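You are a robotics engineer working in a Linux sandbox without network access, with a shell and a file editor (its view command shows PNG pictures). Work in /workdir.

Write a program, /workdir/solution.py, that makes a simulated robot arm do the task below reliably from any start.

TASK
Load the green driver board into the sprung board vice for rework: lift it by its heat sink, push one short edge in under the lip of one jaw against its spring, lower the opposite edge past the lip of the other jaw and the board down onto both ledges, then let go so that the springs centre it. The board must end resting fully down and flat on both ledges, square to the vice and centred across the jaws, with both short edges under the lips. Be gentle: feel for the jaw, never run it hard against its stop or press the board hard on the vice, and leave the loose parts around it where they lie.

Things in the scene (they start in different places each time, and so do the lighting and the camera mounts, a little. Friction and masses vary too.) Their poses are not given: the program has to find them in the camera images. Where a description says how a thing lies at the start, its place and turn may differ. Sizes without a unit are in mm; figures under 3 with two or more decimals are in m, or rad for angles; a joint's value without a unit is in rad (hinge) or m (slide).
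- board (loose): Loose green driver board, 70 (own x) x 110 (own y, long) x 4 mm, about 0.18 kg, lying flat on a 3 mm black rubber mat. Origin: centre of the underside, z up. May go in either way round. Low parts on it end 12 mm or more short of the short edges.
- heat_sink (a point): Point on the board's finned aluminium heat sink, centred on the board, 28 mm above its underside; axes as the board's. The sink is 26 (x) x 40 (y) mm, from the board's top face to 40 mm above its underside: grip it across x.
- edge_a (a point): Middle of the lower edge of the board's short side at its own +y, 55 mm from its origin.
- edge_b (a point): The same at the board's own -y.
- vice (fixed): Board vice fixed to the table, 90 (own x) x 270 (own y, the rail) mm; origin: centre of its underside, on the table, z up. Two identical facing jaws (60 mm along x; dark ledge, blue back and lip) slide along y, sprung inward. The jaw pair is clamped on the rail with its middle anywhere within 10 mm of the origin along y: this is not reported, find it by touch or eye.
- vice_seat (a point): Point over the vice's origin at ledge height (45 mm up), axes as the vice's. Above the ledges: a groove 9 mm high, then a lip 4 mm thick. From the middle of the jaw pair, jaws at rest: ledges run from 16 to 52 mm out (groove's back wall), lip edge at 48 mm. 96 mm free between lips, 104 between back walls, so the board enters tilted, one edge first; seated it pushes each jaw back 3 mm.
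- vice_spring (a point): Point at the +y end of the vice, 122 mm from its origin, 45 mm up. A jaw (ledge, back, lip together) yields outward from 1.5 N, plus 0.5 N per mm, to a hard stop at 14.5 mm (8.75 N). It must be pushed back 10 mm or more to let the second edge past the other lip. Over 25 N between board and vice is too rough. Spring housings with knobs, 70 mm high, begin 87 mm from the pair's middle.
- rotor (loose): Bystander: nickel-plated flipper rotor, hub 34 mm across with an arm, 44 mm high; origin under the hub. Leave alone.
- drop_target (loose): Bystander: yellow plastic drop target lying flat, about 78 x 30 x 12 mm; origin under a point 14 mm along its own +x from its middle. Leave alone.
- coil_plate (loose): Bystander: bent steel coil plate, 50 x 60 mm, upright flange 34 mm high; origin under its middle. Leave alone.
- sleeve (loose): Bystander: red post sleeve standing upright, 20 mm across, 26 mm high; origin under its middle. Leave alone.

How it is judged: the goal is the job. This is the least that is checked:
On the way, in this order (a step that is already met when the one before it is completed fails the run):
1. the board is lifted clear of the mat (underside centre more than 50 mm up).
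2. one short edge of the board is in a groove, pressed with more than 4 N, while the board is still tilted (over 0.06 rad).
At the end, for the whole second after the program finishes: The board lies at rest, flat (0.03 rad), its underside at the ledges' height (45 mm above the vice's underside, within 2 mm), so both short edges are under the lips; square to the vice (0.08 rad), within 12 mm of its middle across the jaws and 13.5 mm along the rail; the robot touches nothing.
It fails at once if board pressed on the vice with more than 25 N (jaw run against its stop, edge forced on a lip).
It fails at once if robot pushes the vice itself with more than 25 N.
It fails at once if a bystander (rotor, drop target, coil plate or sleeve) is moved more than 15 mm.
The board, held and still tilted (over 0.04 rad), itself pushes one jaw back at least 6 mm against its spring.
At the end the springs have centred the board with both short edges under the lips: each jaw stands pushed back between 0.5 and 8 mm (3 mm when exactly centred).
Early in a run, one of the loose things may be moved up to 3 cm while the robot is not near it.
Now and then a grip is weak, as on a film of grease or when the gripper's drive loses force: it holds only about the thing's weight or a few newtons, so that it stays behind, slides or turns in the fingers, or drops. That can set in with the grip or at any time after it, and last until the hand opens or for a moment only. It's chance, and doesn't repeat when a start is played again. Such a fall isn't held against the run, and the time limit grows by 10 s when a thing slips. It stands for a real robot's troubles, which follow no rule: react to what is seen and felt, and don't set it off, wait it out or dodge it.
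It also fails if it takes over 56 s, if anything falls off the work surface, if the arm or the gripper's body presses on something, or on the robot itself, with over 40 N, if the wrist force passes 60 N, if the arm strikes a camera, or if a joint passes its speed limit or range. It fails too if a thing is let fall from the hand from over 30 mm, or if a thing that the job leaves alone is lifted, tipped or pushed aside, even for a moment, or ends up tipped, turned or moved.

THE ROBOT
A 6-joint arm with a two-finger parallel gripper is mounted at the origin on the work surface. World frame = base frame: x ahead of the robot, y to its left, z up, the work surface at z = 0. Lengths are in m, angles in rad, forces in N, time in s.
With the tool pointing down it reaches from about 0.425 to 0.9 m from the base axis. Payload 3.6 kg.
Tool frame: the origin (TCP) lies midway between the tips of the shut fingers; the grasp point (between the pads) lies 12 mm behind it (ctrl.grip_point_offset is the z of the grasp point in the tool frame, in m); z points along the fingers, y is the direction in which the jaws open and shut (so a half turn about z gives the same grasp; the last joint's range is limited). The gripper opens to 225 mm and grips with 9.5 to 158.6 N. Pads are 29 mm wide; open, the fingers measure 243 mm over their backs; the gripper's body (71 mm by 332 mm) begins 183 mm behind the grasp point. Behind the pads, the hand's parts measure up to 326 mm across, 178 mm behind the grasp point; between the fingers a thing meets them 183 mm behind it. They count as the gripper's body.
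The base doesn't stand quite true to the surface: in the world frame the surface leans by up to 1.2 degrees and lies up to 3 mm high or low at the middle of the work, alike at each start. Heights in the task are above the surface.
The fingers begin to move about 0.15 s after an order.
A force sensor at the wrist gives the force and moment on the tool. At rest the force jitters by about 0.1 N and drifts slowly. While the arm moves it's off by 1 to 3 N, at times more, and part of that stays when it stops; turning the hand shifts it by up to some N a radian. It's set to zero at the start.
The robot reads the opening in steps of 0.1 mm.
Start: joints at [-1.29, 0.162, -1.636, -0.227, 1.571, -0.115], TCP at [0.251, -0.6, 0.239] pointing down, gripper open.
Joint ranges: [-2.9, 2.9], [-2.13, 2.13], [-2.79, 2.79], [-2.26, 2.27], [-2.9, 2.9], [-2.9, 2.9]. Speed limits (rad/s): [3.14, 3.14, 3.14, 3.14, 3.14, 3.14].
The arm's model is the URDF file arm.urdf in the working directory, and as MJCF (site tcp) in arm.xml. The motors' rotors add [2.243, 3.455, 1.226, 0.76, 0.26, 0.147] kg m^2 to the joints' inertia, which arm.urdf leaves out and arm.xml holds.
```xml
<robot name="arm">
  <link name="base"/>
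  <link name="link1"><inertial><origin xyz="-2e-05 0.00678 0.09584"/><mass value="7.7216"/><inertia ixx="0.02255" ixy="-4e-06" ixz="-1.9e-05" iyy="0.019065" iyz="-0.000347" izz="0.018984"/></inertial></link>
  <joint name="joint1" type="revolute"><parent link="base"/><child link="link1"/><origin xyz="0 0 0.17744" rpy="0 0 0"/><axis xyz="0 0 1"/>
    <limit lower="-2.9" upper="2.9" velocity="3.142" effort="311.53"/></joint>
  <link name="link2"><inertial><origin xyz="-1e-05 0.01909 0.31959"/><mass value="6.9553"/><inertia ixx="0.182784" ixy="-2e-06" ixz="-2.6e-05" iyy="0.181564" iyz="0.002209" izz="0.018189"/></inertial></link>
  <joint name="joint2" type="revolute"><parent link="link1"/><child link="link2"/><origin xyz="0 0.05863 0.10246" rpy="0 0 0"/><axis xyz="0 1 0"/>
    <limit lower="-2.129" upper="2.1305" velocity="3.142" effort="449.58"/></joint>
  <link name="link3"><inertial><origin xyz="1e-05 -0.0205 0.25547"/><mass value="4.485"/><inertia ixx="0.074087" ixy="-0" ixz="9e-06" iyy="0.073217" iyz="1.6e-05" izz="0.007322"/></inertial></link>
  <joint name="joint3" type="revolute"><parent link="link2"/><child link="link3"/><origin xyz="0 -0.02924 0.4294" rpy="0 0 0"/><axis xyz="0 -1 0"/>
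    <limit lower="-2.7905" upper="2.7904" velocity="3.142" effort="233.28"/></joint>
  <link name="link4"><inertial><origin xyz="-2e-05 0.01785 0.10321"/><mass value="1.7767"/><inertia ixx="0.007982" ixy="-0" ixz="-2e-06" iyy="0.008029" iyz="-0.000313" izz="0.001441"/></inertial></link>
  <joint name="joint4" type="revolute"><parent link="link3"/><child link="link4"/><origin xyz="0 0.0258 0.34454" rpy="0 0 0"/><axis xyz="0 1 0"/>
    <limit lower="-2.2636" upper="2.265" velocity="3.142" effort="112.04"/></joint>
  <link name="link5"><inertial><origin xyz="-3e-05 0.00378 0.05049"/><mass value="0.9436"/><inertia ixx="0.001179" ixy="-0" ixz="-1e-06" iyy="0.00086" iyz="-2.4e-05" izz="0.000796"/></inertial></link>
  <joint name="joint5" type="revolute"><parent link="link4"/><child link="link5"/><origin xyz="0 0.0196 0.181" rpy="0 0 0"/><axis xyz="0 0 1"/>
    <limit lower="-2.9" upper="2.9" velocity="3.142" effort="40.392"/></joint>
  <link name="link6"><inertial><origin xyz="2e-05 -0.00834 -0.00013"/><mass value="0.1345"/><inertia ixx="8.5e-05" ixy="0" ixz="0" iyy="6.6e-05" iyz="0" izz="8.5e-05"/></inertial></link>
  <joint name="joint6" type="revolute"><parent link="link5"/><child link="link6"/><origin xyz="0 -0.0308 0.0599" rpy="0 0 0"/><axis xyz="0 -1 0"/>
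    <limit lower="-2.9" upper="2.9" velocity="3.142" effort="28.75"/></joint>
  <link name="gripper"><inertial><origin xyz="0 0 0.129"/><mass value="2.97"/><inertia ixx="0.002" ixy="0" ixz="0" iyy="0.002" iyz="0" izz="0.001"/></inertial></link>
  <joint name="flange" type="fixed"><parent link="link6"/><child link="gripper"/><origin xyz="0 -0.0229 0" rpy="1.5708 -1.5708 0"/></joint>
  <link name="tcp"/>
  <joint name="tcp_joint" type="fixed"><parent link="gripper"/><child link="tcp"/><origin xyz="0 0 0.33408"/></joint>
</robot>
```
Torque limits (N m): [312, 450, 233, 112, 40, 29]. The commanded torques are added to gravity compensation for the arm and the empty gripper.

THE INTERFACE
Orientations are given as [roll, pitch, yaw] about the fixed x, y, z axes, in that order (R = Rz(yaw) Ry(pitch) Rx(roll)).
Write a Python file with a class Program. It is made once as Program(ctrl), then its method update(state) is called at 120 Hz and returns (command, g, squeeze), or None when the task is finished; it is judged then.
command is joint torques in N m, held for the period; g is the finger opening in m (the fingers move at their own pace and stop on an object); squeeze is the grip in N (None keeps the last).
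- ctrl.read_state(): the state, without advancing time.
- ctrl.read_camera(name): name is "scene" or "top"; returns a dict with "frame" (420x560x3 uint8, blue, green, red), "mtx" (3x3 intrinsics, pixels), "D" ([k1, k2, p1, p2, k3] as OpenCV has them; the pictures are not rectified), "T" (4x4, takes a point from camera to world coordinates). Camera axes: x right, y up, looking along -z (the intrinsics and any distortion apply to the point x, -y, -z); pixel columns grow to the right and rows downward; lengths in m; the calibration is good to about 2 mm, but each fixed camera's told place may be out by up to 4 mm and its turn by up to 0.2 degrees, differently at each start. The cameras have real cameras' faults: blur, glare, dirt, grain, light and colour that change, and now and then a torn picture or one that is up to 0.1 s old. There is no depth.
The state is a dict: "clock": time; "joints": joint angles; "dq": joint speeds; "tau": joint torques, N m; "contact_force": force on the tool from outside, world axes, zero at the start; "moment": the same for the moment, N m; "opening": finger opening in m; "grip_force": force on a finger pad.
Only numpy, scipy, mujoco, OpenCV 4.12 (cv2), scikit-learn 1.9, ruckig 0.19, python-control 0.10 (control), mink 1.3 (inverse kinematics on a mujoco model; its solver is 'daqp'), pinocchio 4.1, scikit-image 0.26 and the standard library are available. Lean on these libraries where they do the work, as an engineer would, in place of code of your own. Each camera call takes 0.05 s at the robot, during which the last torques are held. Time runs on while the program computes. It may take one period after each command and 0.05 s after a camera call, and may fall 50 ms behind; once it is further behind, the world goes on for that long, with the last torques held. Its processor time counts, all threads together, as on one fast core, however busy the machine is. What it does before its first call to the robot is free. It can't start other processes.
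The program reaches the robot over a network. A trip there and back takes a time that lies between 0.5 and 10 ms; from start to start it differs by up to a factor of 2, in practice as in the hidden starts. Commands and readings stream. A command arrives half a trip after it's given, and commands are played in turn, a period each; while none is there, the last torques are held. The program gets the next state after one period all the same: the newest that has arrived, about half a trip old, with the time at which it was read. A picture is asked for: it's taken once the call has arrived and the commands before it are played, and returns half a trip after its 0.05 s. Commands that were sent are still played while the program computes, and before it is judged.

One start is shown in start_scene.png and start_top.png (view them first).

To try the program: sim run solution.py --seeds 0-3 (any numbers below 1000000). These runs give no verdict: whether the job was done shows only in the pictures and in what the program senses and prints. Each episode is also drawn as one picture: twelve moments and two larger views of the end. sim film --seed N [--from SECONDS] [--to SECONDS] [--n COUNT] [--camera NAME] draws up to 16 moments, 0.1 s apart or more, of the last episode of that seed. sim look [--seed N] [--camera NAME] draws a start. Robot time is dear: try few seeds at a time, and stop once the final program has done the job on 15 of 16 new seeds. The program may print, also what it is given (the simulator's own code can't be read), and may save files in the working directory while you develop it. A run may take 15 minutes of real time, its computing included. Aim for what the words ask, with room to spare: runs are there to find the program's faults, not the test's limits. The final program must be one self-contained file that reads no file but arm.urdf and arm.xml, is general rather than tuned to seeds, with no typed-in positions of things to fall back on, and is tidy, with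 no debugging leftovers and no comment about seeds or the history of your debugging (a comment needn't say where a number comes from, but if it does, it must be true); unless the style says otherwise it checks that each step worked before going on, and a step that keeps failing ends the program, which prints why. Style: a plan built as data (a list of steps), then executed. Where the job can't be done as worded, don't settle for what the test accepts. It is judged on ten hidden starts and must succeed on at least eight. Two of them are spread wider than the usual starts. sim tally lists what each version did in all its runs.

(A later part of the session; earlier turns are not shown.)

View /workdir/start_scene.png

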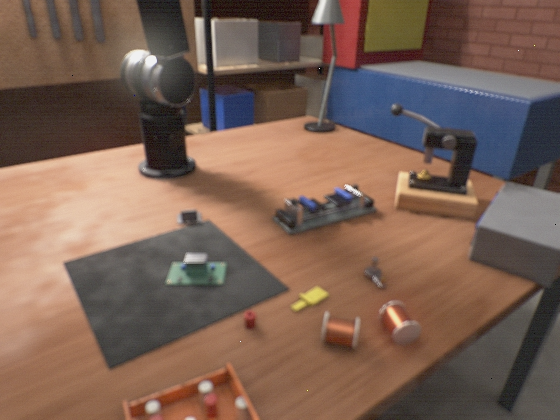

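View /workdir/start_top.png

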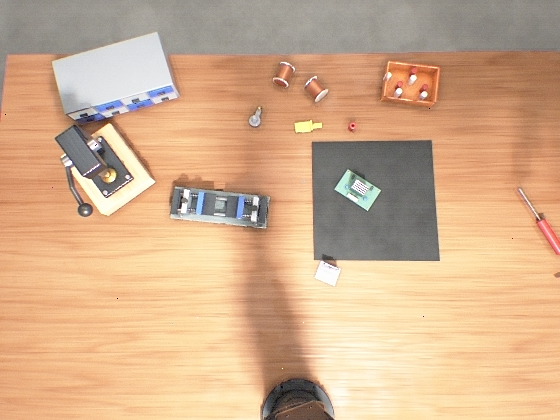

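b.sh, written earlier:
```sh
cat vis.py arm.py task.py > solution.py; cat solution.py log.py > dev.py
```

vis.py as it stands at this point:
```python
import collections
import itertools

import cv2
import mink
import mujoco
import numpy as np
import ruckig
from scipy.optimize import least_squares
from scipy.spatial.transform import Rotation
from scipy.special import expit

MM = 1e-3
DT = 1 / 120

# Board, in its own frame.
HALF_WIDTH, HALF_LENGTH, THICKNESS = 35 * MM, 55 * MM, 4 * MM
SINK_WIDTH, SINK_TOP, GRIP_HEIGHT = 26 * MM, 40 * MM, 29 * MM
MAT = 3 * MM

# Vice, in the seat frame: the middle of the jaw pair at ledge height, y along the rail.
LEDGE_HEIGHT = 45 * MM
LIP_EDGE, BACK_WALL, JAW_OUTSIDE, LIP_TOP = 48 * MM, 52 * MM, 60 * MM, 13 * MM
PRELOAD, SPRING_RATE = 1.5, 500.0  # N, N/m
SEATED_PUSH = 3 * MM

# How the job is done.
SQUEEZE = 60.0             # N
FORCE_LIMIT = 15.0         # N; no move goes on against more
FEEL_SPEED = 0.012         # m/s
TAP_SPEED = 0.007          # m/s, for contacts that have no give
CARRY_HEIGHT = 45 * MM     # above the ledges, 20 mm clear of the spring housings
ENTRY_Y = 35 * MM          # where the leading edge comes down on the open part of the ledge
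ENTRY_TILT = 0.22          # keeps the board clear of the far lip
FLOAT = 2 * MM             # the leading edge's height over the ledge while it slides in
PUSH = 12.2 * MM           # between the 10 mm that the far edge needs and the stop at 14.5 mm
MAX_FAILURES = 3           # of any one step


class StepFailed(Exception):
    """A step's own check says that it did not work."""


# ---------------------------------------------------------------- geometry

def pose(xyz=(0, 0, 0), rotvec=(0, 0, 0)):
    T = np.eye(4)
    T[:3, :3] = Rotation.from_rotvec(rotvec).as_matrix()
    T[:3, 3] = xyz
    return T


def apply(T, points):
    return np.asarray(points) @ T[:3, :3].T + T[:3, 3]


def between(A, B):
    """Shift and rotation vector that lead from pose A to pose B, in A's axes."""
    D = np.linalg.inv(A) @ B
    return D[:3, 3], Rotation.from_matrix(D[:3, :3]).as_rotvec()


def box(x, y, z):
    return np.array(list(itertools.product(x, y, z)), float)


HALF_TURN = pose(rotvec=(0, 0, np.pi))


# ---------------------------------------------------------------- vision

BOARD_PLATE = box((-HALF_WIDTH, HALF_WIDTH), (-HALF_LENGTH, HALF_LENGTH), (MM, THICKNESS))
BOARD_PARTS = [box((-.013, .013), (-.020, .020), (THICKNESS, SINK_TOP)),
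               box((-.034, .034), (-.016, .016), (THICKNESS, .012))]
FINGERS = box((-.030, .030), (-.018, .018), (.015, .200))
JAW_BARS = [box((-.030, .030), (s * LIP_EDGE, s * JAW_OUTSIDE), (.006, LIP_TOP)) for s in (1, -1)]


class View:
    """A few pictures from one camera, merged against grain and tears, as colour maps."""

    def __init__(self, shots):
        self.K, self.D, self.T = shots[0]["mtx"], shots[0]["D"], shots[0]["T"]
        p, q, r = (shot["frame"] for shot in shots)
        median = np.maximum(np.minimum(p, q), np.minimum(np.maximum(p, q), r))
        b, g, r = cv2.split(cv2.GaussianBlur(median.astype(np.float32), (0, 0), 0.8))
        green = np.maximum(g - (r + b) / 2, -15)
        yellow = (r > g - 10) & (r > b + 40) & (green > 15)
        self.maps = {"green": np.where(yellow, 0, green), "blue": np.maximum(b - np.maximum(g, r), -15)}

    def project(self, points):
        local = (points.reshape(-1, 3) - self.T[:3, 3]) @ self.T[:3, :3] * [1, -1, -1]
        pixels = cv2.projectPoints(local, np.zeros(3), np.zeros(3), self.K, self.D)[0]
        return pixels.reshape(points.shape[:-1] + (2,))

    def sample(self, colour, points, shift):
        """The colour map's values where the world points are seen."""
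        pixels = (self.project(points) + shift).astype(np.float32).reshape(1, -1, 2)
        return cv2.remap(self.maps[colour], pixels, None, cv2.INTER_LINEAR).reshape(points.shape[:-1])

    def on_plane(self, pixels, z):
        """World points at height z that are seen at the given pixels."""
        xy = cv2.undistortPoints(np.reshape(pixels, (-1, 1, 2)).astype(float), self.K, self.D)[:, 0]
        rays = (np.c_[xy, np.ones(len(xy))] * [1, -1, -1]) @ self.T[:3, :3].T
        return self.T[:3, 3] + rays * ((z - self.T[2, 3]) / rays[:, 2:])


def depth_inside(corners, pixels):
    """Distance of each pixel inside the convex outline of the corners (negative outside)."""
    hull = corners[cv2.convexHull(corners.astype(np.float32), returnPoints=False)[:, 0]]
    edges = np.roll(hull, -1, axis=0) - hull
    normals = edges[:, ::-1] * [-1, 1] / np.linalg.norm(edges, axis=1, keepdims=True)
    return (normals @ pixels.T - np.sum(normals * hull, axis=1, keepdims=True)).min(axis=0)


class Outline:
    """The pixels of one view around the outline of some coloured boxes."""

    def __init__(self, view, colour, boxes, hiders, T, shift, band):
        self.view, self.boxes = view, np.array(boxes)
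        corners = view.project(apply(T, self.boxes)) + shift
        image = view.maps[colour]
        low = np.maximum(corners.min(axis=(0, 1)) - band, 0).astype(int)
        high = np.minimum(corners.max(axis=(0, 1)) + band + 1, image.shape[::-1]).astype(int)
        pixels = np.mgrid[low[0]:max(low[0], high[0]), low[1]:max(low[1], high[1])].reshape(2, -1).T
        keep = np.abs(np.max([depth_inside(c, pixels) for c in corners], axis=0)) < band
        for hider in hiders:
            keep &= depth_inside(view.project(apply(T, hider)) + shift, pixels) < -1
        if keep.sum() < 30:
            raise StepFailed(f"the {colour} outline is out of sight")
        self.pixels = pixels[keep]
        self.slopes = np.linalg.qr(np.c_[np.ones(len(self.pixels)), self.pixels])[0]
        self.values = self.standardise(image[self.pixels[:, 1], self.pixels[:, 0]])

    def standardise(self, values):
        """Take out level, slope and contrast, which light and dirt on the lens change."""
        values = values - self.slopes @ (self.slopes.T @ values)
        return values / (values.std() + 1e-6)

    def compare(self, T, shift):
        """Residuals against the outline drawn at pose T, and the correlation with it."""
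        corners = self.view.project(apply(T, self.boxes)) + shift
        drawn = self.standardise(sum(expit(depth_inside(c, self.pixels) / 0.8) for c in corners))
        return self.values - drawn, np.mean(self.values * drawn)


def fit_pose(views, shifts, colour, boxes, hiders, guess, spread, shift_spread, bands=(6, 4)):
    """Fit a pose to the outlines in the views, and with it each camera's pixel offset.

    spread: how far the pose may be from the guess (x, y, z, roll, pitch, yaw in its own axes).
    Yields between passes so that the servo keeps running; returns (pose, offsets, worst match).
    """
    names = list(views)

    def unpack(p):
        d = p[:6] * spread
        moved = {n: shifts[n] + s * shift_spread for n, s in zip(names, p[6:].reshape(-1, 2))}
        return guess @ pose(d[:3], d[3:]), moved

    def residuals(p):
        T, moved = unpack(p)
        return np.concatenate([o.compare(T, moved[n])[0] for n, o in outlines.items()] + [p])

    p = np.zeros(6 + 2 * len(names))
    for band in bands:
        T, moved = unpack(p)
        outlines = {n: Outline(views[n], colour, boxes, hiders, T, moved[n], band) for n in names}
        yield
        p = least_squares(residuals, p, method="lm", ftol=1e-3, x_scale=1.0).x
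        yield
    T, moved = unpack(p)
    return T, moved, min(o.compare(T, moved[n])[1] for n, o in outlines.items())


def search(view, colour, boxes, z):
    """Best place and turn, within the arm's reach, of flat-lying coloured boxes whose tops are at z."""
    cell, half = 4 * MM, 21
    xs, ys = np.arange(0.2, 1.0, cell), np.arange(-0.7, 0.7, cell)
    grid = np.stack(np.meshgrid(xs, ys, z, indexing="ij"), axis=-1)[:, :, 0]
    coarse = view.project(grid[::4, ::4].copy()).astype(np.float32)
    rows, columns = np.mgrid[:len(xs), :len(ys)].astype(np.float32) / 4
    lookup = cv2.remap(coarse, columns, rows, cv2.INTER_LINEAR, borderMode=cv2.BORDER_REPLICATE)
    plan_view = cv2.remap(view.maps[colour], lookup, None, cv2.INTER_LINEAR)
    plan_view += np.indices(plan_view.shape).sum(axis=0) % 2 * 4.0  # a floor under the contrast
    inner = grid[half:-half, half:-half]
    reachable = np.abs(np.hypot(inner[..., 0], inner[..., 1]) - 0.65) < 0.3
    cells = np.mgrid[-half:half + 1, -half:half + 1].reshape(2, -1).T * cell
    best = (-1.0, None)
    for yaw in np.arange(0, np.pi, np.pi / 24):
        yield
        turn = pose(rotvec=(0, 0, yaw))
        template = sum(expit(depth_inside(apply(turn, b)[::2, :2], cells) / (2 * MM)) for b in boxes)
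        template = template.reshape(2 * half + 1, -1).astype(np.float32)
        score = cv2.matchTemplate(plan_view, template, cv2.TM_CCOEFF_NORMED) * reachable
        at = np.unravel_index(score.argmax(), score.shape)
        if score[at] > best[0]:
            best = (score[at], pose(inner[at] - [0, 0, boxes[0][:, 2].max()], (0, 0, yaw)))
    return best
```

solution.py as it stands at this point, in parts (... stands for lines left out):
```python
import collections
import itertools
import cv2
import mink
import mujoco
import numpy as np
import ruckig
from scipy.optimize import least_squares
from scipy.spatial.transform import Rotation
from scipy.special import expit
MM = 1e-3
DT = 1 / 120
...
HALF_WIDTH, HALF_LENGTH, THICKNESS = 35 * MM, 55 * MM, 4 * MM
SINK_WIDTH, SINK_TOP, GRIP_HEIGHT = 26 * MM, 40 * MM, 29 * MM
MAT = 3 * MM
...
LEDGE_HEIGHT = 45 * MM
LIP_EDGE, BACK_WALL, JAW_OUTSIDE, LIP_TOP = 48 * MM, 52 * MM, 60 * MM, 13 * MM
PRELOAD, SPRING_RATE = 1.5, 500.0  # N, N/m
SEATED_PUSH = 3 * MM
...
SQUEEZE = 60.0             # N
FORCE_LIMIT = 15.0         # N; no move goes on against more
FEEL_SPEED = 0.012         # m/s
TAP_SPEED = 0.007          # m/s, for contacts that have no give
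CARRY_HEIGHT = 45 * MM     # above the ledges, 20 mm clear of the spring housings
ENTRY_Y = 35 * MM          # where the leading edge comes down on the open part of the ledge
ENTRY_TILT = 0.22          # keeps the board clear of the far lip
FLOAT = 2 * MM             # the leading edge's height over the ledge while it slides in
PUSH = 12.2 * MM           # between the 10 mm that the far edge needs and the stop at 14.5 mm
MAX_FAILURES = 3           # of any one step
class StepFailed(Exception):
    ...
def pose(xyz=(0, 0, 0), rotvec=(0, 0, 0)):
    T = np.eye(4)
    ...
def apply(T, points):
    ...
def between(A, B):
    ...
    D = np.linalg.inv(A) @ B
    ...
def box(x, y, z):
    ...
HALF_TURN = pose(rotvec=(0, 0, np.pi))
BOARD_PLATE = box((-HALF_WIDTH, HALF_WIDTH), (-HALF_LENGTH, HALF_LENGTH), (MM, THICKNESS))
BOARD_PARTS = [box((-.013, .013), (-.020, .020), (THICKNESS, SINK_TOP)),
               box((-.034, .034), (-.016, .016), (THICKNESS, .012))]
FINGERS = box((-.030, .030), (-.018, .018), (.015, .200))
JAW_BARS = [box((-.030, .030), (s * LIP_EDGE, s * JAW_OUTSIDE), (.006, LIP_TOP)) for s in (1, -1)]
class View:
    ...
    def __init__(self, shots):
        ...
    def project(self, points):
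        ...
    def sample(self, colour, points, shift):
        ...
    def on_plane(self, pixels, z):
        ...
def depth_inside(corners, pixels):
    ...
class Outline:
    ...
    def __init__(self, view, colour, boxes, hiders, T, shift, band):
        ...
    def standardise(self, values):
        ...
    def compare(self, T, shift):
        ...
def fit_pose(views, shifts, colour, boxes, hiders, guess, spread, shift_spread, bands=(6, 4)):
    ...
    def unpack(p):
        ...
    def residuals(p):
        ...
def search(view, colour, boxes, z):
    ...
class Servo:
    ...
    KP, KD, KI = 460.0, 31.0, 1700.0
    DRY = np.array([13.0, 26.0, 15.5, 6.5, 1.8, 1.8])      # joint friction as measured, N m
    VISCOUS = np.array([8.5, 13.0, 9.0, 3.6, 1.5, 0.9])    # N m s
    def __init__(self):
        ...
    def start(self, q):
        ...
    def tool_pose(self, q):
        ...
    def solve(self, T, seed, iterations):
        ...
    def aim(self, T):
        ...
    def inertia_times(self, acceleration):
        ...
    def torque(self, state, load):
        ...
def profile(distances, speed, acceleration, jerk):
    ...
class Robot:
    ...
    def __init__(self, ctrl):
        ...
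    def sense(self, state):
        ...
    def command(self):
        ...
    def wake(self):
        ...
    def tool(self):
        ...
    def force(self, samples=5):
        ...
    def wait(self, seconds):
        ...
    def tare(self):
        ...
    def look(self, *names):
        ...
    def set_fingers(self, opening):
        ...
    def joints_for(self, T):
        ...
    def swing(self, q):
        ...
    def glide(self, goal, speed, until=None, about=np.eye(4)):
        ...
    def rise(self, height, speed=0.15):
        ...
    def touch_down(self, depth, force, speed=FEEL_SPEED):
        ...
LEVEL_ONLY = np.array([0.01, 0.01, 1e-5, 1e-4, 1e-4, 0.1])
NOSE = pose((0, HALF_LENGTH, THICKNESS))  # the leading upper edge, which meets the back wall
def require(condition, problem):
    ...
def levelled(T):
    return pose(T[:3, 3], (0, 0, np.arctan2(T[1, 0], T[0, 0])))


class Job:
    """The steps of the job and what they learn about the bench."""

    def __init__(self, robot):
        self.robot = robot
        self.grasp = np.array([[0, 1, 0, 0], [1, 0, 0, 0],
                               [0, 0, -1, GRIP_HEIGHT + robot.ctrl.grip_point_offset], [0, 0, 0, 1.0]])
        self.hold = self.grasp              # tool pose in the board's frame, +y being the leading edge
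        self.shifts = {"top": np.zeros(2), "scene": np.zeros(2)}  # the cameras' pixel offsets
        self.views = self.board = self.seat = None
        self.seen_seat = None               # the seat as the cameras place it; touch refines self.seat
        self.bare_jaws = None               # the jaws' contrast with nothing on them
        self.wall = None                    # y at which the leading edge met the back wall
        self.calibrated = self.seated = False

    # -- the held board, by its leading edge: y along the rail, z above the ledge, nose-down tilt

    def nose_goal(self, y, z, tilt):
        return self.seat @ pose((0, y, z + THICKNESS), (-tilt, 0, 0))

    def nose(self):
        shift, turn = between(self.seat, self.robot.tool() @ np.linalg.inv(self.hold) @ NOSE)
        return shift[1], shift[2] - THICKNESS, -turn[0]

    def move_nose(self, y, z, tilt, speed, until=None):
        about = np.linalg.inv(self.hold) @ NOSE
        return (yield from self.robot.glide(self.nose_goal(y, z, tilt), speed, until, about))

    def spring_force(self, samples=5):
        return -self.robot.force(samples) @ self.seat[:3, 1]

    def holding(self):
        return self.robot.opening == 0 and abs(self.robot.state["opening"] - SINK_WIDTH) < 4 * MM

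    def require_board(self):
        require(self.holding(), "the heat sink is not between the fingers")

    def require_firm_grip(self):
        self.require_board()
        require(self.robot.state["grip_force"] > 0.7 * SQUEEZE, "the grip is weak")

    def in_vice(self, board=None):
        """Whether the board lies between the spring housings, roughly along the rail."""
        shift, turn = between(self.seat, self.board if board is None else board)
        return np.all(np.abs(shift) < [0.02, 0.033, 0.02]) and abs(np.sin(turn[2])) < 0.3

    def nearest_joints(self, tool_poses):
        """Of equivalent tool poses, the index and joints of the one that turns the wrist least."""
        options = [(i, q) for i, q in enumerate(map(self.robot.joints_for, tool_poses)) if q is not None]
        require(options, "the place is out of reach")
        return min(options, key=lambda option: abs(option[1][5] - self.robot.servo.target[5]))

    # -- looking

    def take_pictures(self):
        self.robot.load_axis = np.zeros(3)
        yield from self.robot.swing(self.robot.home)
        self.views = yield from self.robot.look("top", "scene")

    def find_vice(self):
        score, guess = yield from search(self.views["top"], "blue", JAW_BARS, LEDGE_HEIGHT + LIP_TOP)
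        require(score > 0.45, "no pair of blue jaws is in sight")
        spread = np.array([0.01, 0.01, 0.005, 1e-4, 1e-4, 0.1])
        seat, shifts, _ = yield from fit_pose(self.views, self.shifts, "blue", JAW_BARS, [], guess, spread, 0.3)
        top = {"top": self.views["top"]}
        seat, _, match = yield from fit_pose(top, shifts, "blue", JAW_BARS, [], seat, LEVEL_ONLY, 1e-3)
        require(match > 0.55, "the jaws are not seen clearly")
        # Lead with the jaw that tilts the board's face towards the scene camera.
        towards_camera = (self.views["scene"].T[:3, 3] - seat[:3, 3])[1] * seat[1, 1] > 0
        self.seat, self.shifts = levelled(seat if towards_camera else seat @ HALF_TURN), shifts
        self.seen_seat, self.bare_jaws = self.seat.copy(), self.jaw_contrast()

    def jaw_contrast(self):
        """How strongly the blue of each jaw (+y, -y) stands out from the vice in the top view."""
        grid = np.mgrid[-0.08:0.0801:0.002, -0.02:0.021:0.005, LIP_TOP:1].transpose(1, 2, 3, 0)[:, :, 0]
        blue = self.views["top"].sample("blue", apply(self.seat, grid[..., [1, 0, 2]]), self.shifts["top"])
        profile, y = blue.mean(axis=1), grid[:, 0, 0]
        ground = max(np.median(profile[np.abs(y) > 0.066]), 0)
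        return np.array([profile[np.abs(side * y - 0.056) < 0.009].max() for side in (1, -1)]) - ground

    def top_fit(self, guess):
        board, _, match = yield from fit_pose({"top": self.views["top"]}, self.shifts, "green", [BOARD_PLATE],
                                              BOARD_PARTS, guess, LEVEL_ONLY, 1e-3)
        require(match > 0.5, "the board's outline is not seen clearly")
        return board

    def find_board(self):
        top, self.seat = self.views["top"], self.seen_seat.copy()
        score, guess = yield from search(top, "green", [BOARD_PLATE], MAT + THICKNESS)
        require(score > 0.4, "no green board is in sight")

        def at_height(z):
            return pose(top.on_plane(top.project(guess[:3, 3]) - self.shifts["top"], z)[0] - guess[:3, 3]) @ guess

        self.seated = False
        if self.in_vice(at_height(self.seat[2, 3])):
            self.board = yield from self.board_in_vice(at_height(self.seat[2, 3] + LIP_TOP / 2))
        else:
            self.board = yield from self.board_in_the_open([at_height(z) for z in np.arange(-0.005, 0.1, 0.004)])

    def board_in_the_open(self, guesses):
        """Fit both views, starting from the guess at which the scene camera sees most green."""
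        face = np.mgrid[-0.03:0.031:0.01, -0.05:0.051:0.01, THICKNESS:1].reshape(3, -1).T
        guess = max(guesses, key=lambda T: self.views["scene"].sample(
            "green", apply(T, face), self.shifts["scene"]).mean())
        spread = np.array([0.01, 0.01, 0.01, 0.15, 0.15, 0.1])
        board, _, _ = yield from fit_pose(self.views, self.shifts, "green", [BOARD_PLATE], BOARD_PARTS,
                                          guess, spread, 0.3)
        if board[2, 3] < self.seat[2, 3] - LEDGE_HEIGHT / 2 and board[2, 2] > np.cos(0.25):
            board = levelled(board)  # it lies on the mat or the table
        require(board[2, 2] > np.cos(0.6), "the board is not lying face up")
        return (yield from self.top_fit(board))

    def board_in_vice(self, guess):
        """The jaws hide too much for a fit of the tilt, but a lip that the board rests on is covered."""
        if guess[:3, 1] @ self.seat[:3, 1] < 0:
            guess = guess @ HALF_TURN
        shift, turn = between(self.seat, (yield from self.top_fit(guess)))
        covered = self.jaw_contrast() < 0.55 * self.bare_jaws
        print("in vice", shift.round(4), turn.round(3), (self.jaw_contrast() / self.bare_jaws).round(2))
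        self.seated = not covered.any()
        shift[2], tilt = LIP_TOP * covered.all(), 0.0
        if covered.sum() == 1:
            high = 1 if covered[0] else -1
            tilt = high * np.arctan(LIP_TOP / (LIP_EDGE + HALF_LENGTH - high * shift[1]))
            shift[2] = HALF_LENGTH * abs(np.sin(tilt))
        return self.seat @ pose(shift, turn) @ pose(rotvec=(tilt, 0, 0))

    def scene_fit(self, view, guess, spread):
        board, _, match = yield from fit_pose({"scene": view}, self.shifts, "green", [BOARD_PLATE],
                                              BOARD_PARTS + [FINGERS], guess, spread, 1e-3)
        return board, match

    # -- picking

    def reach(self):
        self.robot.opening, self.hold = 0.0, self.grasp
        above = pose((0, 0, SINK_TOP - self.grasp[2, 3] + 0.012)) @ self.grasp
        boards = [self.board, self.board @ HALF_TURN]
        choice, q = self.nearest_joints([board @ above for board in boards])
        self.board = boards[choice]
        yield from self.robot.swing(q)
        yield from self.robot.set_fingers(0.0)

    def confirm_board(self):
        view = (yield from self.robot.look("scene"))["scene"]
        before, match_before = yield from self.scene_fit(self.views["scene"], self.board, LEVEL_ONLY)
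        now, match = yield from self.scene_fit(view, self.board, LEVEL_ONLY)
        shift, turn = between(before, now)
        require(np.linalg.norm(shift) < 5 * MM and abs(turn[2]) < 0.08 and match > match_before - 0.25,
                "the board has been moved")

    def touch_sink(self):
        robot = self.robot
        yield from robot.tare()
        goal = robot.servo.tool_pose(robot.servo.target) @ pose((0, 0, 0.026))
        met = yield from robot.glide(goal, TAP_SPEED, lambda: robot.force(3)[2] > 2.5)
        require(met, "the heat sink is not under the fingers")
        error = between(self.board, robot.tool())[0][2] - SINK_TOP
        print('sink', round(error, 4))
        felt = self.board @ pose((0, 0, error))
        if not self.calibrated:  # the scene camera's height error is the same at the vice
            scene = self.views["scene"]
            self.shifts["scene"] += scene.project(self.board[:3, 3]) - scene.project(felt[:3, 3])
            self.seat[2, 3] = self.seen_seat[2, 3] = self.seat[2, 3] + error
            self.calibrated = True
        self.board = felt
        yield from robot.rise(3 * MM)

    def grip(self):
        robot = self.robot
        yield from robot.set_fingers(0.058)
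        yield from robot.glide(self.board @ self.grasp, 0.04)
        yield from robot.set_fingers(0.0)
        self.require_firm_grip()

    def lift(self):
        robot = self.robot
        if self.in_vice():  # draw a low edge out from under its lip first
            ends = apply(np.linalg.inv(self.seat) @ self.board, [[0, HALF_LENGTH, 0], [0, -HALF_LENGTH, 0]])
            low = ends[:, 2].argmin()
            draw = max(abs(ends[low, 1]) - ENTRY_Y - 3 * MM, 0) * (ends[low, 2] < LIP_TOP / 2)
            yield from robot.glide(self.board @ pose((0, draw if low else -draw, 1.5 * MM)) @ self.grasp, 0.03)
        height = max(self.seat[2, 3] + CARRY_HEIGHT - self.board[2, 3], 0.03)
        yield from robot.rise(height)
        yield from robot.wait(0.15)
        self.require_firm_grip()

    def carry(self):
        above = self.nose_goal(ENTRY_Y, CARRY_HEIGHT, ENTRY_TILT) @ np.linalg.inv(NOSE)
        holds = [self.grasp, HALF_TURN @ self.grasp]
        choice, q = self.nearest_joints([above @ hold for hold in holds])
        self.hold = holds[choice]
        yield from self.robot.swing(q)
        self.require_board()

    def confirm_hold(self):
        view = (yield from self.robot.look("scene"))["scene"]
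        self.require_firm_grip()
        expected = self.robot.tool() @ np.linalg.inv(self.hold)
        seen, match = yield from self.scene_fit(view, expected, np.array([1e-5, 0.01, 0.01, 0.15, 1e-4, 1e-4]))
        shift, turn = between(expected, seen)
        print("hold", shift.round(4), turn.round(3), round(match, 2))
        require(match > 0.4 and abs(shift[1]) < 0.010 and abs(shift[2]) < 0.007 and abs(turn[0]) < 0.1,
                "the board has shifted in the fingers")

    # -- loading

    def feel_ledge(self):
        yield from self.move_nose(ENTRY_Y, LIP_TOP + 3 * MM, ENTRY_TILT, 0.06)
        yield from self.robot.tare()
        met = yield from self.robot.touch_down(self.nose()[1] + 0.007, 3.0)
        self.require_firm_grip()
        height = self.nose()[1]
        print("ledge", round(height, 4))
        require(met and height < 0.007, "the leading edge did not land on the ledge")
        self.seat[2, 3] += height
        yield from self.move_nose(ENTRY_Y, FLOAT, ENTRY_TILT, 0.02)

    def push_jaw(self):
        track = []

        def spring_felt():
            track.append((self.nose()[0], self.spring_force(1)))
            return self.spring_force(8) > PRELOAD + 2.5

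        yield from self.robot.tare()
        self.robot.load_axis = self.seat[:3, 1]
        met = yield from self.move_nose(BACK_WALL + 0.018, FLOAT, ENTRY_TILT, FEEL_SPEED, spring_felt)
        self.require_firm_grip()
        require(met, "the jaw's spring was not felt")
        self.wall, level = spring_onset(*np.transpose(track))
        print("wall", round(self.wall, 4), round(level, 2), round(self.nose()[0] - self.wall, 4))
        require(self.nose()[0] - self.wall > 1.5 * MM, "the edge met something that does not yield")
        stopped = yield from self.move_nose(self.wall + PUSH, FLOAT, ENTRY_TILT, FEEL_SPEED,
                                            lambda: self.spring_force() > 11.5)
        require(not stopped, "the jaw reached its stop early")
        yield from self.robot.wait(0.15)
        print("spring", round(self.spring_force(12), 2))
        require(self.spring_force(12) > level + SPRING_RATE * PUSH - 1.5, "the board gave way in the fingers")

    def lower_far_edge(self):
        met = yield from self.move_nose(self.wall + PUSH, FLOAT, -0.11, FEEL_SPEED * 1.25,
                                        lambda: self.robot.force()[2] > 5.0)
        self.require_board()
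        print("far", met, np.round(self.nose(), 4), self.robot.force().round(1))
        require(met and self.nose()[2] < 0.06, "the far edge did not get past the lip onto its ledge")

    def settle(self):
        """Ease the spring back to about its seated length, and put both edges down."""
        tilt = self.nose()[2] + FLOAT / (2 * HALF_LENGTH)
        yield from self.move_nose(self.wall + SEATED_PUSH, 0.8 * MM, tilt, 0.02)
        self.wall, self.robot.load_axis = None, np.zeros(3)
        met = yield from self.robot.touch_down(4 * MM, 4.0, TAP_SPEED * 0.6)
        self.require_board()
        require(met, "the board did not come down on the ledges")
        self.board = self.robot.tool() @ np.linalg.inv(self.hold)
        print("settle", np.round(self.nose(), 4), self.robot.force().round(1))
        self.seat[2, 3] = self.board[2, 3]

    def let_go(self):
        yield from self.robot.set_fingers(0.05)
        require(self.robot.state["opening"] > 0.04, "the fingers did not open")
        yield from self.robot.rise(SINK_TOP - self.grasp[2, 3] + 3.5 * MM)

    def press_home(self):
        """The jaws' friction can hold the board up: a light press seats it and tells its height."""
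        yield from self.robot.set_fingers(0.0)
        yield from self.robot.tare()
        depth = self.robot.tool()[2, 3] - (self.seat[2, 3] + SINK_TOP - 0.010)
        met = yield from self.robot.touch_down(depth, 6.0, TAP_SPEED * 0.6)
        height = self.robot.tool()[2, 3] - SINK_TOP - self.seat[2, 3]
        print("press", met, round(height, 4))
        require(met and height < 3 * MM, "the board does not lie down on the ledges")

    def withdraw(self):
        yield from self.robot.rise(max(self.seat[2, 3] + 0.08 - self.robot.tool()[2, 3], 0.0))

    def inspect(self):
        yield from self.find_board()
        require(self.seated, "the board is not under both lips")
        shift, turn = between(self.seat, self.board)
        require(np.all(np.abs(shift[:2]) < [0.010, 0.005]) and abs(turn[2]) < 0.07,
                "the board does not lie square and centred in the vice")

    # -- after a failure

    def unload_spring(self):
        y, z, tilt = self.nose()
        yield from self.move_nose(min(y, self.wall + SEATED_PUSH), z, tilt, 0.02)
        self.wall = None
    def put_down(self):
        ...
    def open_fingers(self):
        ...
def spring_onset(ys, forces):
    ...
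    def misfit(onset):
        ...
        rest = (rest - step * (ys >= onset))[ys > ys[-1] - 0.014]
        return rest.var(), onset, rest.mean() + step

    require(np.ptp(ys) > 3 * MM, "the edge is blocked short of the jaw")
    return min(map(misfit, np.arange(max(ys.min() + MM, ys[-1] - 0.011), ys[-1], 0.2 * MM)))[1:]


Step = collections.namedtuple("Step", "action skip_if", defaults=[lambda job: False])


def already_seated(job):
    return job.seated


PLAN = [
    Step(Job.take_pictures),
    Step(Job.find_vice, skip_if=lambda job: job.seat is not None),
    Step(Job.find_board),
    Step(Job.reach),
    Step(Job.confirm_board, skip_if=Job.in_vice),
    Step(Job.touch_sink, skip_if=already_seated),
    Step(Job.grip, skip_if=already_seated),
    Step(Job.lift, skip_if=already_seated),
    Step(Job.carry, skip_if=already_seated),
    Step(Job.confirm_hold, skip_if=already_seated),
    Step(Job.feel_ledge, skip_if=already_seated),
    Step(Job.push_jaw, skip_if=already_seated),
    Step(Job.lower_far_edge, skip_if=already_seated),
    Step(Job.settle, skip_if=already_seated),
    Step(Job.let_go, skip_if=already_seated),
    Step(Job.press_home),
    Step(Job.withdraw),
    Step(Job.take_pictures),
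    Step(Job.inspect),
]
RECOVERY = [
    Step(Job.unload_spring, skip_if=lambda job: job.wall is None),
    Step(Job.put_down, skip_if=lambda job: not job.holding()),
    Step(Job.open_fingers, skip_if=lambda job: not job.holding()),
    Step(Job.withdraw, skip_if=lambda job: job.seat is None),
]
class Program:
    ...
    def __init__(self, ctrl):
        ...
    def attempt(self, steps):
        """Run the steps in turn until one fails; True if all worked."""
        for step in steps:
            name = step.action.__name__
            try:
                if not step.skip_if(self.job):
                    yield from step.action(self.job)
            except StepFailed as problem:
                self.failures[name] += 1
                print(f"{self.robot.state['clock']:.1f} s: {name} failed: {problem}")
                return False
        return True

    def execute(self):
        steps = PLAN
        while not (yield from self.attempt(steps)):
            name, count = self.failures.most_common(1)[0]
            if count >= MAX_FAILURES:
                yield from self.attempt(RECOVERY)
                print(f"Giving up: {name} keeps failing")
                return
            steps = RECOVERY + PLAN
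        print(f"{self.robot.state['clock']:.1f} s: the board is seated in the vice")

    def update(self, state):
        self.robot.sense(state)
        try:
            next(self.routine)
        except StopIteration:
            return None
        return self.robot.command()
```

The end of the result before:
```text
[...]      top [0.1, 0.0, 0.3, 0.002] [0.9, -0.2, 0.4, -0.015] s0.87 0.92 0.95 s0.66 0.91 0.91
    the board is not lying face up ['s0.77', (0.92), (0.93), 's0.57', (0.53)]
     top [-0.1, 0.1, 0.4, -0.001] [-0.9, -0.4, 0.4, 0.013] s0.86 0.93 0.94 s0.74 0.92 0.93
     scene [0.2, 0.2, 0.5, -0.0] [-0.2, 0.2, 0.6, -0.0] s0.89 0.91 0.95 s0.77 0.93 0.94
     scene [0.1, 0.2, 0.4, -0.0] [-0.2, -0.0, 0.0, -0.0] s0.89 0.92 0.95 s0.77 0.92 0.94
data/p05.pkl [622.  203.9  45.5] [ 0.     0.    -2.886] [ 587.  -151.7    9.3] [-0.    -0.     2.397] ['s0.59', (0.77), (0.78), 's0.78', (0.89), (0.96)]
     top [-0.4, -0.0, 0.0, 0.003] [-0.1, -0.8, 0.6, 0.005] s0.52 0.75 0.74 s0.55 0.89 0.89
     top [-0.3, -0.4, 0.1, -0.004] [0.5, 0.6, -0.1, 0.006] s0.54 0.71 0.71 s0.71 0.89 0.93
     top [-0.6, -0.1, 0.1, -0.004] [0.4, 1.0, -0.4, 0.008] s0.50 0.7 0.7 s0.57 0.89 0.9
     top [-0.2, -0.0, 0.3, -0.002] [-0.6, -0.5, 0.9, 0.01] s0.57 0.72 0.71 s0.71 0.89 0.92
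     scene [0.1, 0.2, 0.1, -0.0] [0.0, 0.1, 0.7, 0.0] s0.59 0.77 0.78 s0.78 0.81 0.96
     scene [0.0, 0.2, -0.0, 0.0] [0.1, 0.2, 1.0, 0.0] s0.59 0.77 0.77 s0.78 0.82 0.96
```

```bash
cd /workdir; python - <<'E'
s=open('vis.py').read()
a=s.index("def search(")
s=s[:a]+'''def search(view, colour, boxes, holes, z):
    """Best place and turn, within the arm's reach, of flat-lying coloured boxes whose tops are at z."""
    cell, half = 4 * MM, 21
    xs, ys = np.arange(0.2, 1.0, cell), np.arange(-0.7, 0.7, cell)
    grid = np.stack(np.meshgrid(xs, ys, z, indexing="ij"), axis=-1)[:, :, 0]
    coarse = view.project(grid[::4, ::4].copy()).astype(np.float32)
    rows, columns = np.mgrid[:len(xs), :len(ys)].astype(np.float32) / 4
    lookup = cv2.remap(coarse, columns, rows, cv2.INTER_LINEAR, borderMode=cv2.BORDER_REPLICATE)

    def detail(image):  # without the broad shading that dirt on the lens adds
        return image - cv2.GaussianBlur(image, (0, 0), 5)

    plan_view = detail(cv2.remap(view.maps[colour], lookup, None, cv2.INTER_LINEAR))
    plan_view += np.indices(plan_view.shape).sum(axis=0) % 2 * 5.0  # so that faint patterns score low
    inner = grid[half:-half, half:-half]
    reachable = np.abs(np.hypot(inner[..., 0], inner[..., 1]) - 0.65) < 0.3
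    cells = np.mgrid[-half:half + 1, -half:half + 1].reshape(2, -1).T * cell

    def footprint(shapes, turn):
        return sum(expit(depth_inside(apply(turn, shape)[::2, :2], cells) / (2 * MM)) for shape in shapes)

    best = (-1.0, None)
    for yaw in np.arange(0, np.pi, np.pi / 24):
        yield
        turn = pose(rotvec=(0, 0, yaw))
        template = (footprint(boxes, turn) - footprint(holes, turn)).reshape(2 * half + 1, -1)
        score = cv2.matchTemplate(plan_view, detail(template.astype(np.float32)), cv2.TM_CCOEFF_NORMED) * reachable
        at = np.unravel_index(score.argmax(), score.shape)
        if score[at] > best[0]:
            best = (score[at], pose(inner[at] - [0, 0, boxes[0][:, 2].max()], (0, 0, yaw)))
    return best
'''
s=s.replace('''BOARD_PARTS = [box((-.013, .013), (-.020, .020), (THICKNESS, SINK_TOP)),
               box((-.034, .034), (-.016, .016), (THICKNESS, .012))]
''','''BETWEEN_LIPS = box((-HALF_WIDTH, HALF_WIDTH), (-.050, .050), (MM, THICKNESS))  # what shows when seated
SINK = box((-.013, .013), (-.020, .020), (THICKNESS, SINK_TOP))
BOARD_PARTS = [SINK, box((-.034, .034), (-.016, .016), (THICKNESS, .012))]  # the connector is on either side
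''')
open('vis.py','w').write(s)
s=open('task.py').read()
s=s.replace('"blue", JAW_BARS, LEDGE','"blue", JAW_BARS, [], LEDGE').replace('[BOARD_PLATE], MAT','[BOARD_PLATE], [SINK], MAT').replace("score > 0.45","score > 0.3").replace("score > 0.4,","score > 0.25,")
s=s.replace('''    def top_fit(self, guess):
        board, _, match = yield from fit_pose({"top": self.views["top"]}, self.shifts, "green", [BOARD_PLATE],
                                              BOARD_PARTS, guess, LEVEL_ONLY, 1e-3)
        require(match > 0.5, "the board's outline is not seen clearly")
        return board
''','''    def top_fit(self, guess, plate=BOARD_PLATE):
        board, _, match = yield from fit_pose({"top": self.views["top"]}, self.shifts, "green", [plate],
                                              BOARD_PARTS, guess, LEVEL_ONLY, 1e-3)
        return board, match
''').replace('''        return (yield from self.top_fit(board))
''','''        board, match = yield from self.top_fit(board)
        require(match > 0.65, "the board's outline is not seen clearly")
        return board
''')
s=s.replace('''        shift, turn = between(self.seat, (yield from self.top_fit(guess)))
        covered = self.jaw_contrast() < 0.55 * self.bare_jaws
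''','''        covered = self.covered_jaws()
        board, _ = yield from self.top_fit(guess, BOARD_PLATE if covered.any() else BETWEEN_LIPS)
        shift, turn = between(self.seat, board)
''').replace('''    def top_fit(''','''    def covered_jaws(self):
        return self.jaw_contrast() < 0.55 * self.bare_jaws

    def top_fit(''')
a=s.index("    def inspect("); b=s.index("    # -- after a failure")
s=s[:a]+'''    def check_lips(self):
        require(not self.covered_jaws().any(), "the board lies on top of a lip")
        yield

    def check_centred(self):
        board, match = yield from self.top_fit(self.seat, BETWEEN_LIPS)
        shift, turn = between(self.seat, board)
        print("inspect", shift.round(4), turn.round(3), round(match, 2), (self.jaw_contrast() / self.bare_jaws).round(2))
        require(match > 0.4, "the board is down on the ledges, but too unclear in the picture to check")
        require(np.all(np.abs(shift[:2]) < [0.010, 0.005]) and abs(turn[2]) < 0.07,
                "the board does not look square and centred in the vice")

'''+s[b:]
s=s.replace("    Step(Job.inspect),","    Step(Job.check_lips),\n    Step(Job.check_centred, tries=1),  # pressing it home again would not help")
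s=s.replace('"action skip_if", defaults=[lambda job: False]','"action skip_if tries", defaults=[lambda job: False, 3]')
s=s.replace('''            name = step.action.__name__
            try:''','''            try:''').replace('''                self.failures[name] += 1
                print(f"{self.robot.state['clock']:.1f} s: {name} failed: {problem}")''','''                self.failures[step] += 1
                self.report(f"{step.action.__name__} failed: {problem}")''')
a=s.index("    def execute("); b=s.index("    def update(")
s=s[:a]+'''    def execute(self):
        steps = PLAN
        while not (yield from self.attempt(steps)):
            spent = [step for step, count in self.failures.items() if count >= step.tries]
            if spent:
                yield from self.attempt(RECOVERY)
                self.report(f"giving up at {spent[0].action.__name__}")
                return
            steps = RECOVERY + PLAN
        self.report("the board is seated in the vice")

    def report(self, text):
        print(f"{self.robot.state['clock']:.1f} s: {text}")

'''+s[b:]
open('task.py','w').write(s)
s=open('vis.py').read()
s=s.replace("MAX_FAILURES = 3           # of any one step\n","")
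open('vis.py','w').write(s)
E
sh b.sh; sed -i 's/range(6):$/range(5):/; s/\[tr%2\]/[tr==3]/' t2.py;  OMP_NUM_THREADS=1 python t2.py | sed 's/np.float64//g'
```

```text
774469806 [539.4 144.7  50.3] [0.    0.    2.751] [ 604.4 -121.8   12.2] [ 0.    -0.     2.902] ['s0.80', (0.9), (0.92), 's0.73', (0.91), (0.95)] [43.794144 61.179222]
  hold [array([0.    , 0.0001, 0.0059]), array([ 0.0172,  0.    , -0.    ])] [(0.88)]
in vice [0.0021 0.001  0.0065] [ 0.     0.    -0.009] [0.98 0.97]
     True ['s0.53', (0.78)]
in vice [0.0021 0.001  0.0065] [ 0.    0.   -0.01] [0.98 0.98]
     True ['s0.52', (0.77)]
in vice [0.0017 0.001  0.0065] [ 0.     0.    -0.008] [0.99 0.97]
     True ['s0.53', (0.78)]
792664968 [645.3 199.   41. ] [ 0.     0.    -2.784] [ 540.3 -296.     7.1] [-0.    -0.     0.773] ['s0.76', (0.88), (0.88), 's0.78', (0.97), (0.98)] [57.843597 61.654808]
  hold [array([-0.    ,  0.0065, -0.0011]), array([ 0.0062, -0.    , -0.    ])] [(0.92)]
in vice [0.0013 0.0006 0.0065] [-0.     0.    -0.004] [0.95 0.93]
     True ['s0.70', (0.96)]
in vice [0.0013 0.0005 0.0065] [-0.     0.    -0.003] [0.95 0.93]
     True ['s0.70', (0.96)]
in vice [0.0013 0.0005 0.0065] [-0.     0.    -0.004] [0.97 0.96]
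     True ['s0.70', (0.96)]
794485914 [594.2 144.1  44.8] [ 0.     0.    -2.768] [ 457.9 -175.9    8.4] [-0.    -0.     1.508] ['s0.84', (0.91), (0.91), 's0.74', (0.96), (0.96)] [68.32529 65.41825]
  hold [array([ 0.    , -0.0009, -0.004 ]), array([-0.0395, -0.    ,  0.    ])] [(0.92)]
in vice [-0.0001  0.0005  0.0065] [0.    0.    0.007] [0.94 0.91]
     True ['s0.74', (0.93)]
in vice [-0.0001  0.0004  0.0065] [0.    0.    0.008] [0.94 0.92]
     True ['s0.74', (0.93)]
in vice [-0.0001  0.0006  0.0065] [0.    0.    0.007] [0.94 0.92]
     True ['s0.74', (0.93)]
805725175 [460.1 131.4  50.5] [0.    0.    2.985] [ 627.1 -172.8   14. ] [-0.    -0.     0.972] ['s0.90', (0.92), (0.95), 's0.73', (0.94), (0.94)] [75.02418 80.45232]
  hold [array([ 0.    , -0.0011,  0.0031]), array([-0.0161,  0.    ,  0.    ])] [(0.91)]
in vice [-0.0018 -0.0086  0.0065] [ 0.    0.   -0.01] [0.97 0.03]
     False ['s0.74', (0.85)]
  hold [array([0.    , 0.0032, 0.0023]), array([-0.0305, -0.    , -0.    ])] [(0.9)]
in vice [-0.0006  0.0002  0.0065] [0.    0.    0.005] [0.95 0.94]
     True ['s0.64', (0.79)]
data/p00.pkl [539.4 144.5  50.5] [0.    0.    2.751] [ 604.4 -121.8   12.4] [ 0.    -0.     2.902] ['s0.80', (0.9), (0.92), 's0.73', (0.89), (0.95)]
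     top [-0.1, -0.0, 0.0, -0.001] [0.1, -0.2, 0.3, 0.001] s0.68 0.89 0.89 s0.60 0.89 0.9
     top [-0.2, -0.1, -0.0, 0.0] [-0.8, 0.2, 0.8, -0.007] s0.68 0.86 0.87 s0.61 0.89 0.91
     top [-0.3, 0.0, 0.2, -0.001] [1.1, 0.5, -0.2, 0.025] s0.67 0.9 0.91 s0.65 0.89 0.92
     top [0.1, -0.1, 0.3, 0.001] [-0.1, 1.3, 0.4, -0.005] s0.75 0.9 0.92 s0.69 0.89 0.96
     scene [0.1, 0.0, 0.1, -0.0] [-0.1, 0.0, -0.6, -0.0] s0.80 0.89 0.92 s0.73 0.72 0.95
data/p01.pkl [645.3 199.   41. ] [ 0.     0.    -2.784] [ 540.4 -295.9    7.1] [-0.    -0.     0.772] ['s0.76', (0.88), (0.88), 's0.78', (0.97), (0.98)]
     top [-0.1, 0.2, 0.2, -0.002] [0.7, -0.5, 0.6, -0.02] s0.62 0.82 0.82 s0.69 0.93 0.93
     top [-0.1, 0.1, 0.1, -0.002] [0.6, 0.3, -0.0, 0.009] s0.66 0.85 0.85 s0.69 0.93 0.93
     top [-0.1, 0.2, 0.2, -0.002] [-0.6, -0.3, 0.1, 0.001] s0.63 0.83 0.83 s0.66 0.94 0.94
     top [0.1, 0.1, 0.4, 0.0] [0.1, -0.2, 0.5, -0.004] s0.69 0.84 0.84 s0.68 0.96 0.97
     scene [0.2, -0.0, 0.1, 0.0] [-0.1, -0.0, -0.1, -0.0] s0.76 0.86 0.88 s0.78 0.89 0.98
data/p02.pkl [569.5 175.2  46.9] [0.    0.    3.134] [ 621.1 -218.9    9.5] [-0.    -0.     1.847] ['s0.85', (0.89), (0.94), 's0.72', (0.96), (0.97)]
     top [-0.4, -0.2, -0.3, 0.0] [-1.2, 0.1, 0.7, 0.026] s0.75 0.89 0.89 s0.68 0.93 0.93
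     top [-0.2, -0.2, -0.3, -0.002] [0.3, 0.2, 0.1, 0.005] s0.79 0.89 0.92 s0.57 0.91 0.9
     top [-0.2, -0.0, 0.1, 0.002] [0.7, -0.5, -0.1, -0.024] s0.78 0.89 0.91 s0.65 0.92 0.92
     top [-0.1, -0.0, 0.1, -0.002] [-0.3, -0.3, 0.5, 0.007] s0.80 0.89 0.9 s0.61 0.95 0.95
     scene [0.1, 0.2, 0.3, -0.0] [20.0, 9.7, 73.5, 0.064] s0.85 0.88 0.94 s0.72 0.36 0.93
data/p03.pkl [594.2 144.1  44.9] [ 0.     0.    -2.768] [ 458.  -175.9    8.5] [-0.    -0.     1.507] ['s0.84', (0.91), (0.91), 's0.74', (0.96), (0.96)]
     top [-0.1, -0.3, -0.2, -0.002] [-1.1, 1.2, -0.3, -0.019] s0.74 0.86 0.86 s0.66 0.89 0.89
     top [0.0, -0.1, -0.1, -0.002] [0.3, 0.3, 0.0, 0.004] s0.78 0.88 0.88 s0.62 0.9 0.9
     top [-0.1, 0.0, 0.0, -0.0] [0.0, 1.4, -0.8, 0.009] s0.74 0.87 0.87 s0.70 0.92 0.92
     top [0.2, -0.3, -0.3, -0.003] [0.8, 0.5, -0.3, 0.01] s0.80 0.88 0.88 s0.66 0.92 0.92
     scene [0.1, 0.1, 0.0, -0.0] [0.0, 0.1, 0.3, 0.0] s0.84 0.91 0.91 s0.74 0.87 0.96
data/p04.pkl [460.2 131.5  50.4] [0.    0.    2.981] [ 626.7 -172.5   13.8] [-0.     0.     0.995] ['s0.90', (0.93), (0.95), 's0.74', (0.94), (0.94)]
     top [-0.1, 0.0, 0.2, -0.0] [-0.4, 0.6, -0.4, -0.005] s0.82 0.93 0.93 s0.59 0.86 0.86
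     top [-0.3, 0.0, 0.1, -0.001] [-1.0, -0.7, 0.4, 0.018] s0.81 0.92 0.92 s0.64 0.88 0.88
     top [-0.3, 0.1, 0.2, -0.001] [0.2, -1.2, 0.9, -0.013] s0.83 0.93 0.93 s0.67 0.91 0.91
     top [-0.1, 0.1, 0.4, 0.002] [-0.9, 0.2, -0.0, -0.008] s0.86 0.92 0.93 s0.62 0.91 0.91
     scene [0.1, 0.1, 0.4, -0.0] [-0.1, 0.1, 0.3, -0.0] s0.90 0.92 0.95 s0.74 0.85 0.94
data/p05.pkl [622.  203.9  45.5] [ 0.     0.    -2.886] [ 587.  -151.7    9.3] [-0.    -0.     2.397] ['s0.57', (0.77), (0.78), 's0.77', (0.89), (0.96)]
     top [-0.3, 0.1, 0.2, 0.001] [-0.5, -0.6, 0.9, 0.011] s0.46 0.73 0.72 s0.68 0.89 0.9
     top [-221.3, -98.0, -1.6, -0.99] [0.2, -0.6, 1.0, 0.007] s0.46 0.15 0.62 s0.70 0.89 0.92
     top [-221.3, -98.0, -1.6, -0.99] [-1.8, -0.5, 2.0, -0.02] s0.46 0.15 0.62 s0.75 0.89 0.93
     top [-0.0, 0.3, 0.4, -0.0] [-0.3, -0.1, 0.6, 0.001] s0.49 0.74 0.74 s0.69 0.89 0.95
     scene [0.3, 0.1, 0.2, -0.0] [0.1, 0.2, 0.1, 0.0] s0.57 0.78 0.77 s0.77 0.78 0.96
```

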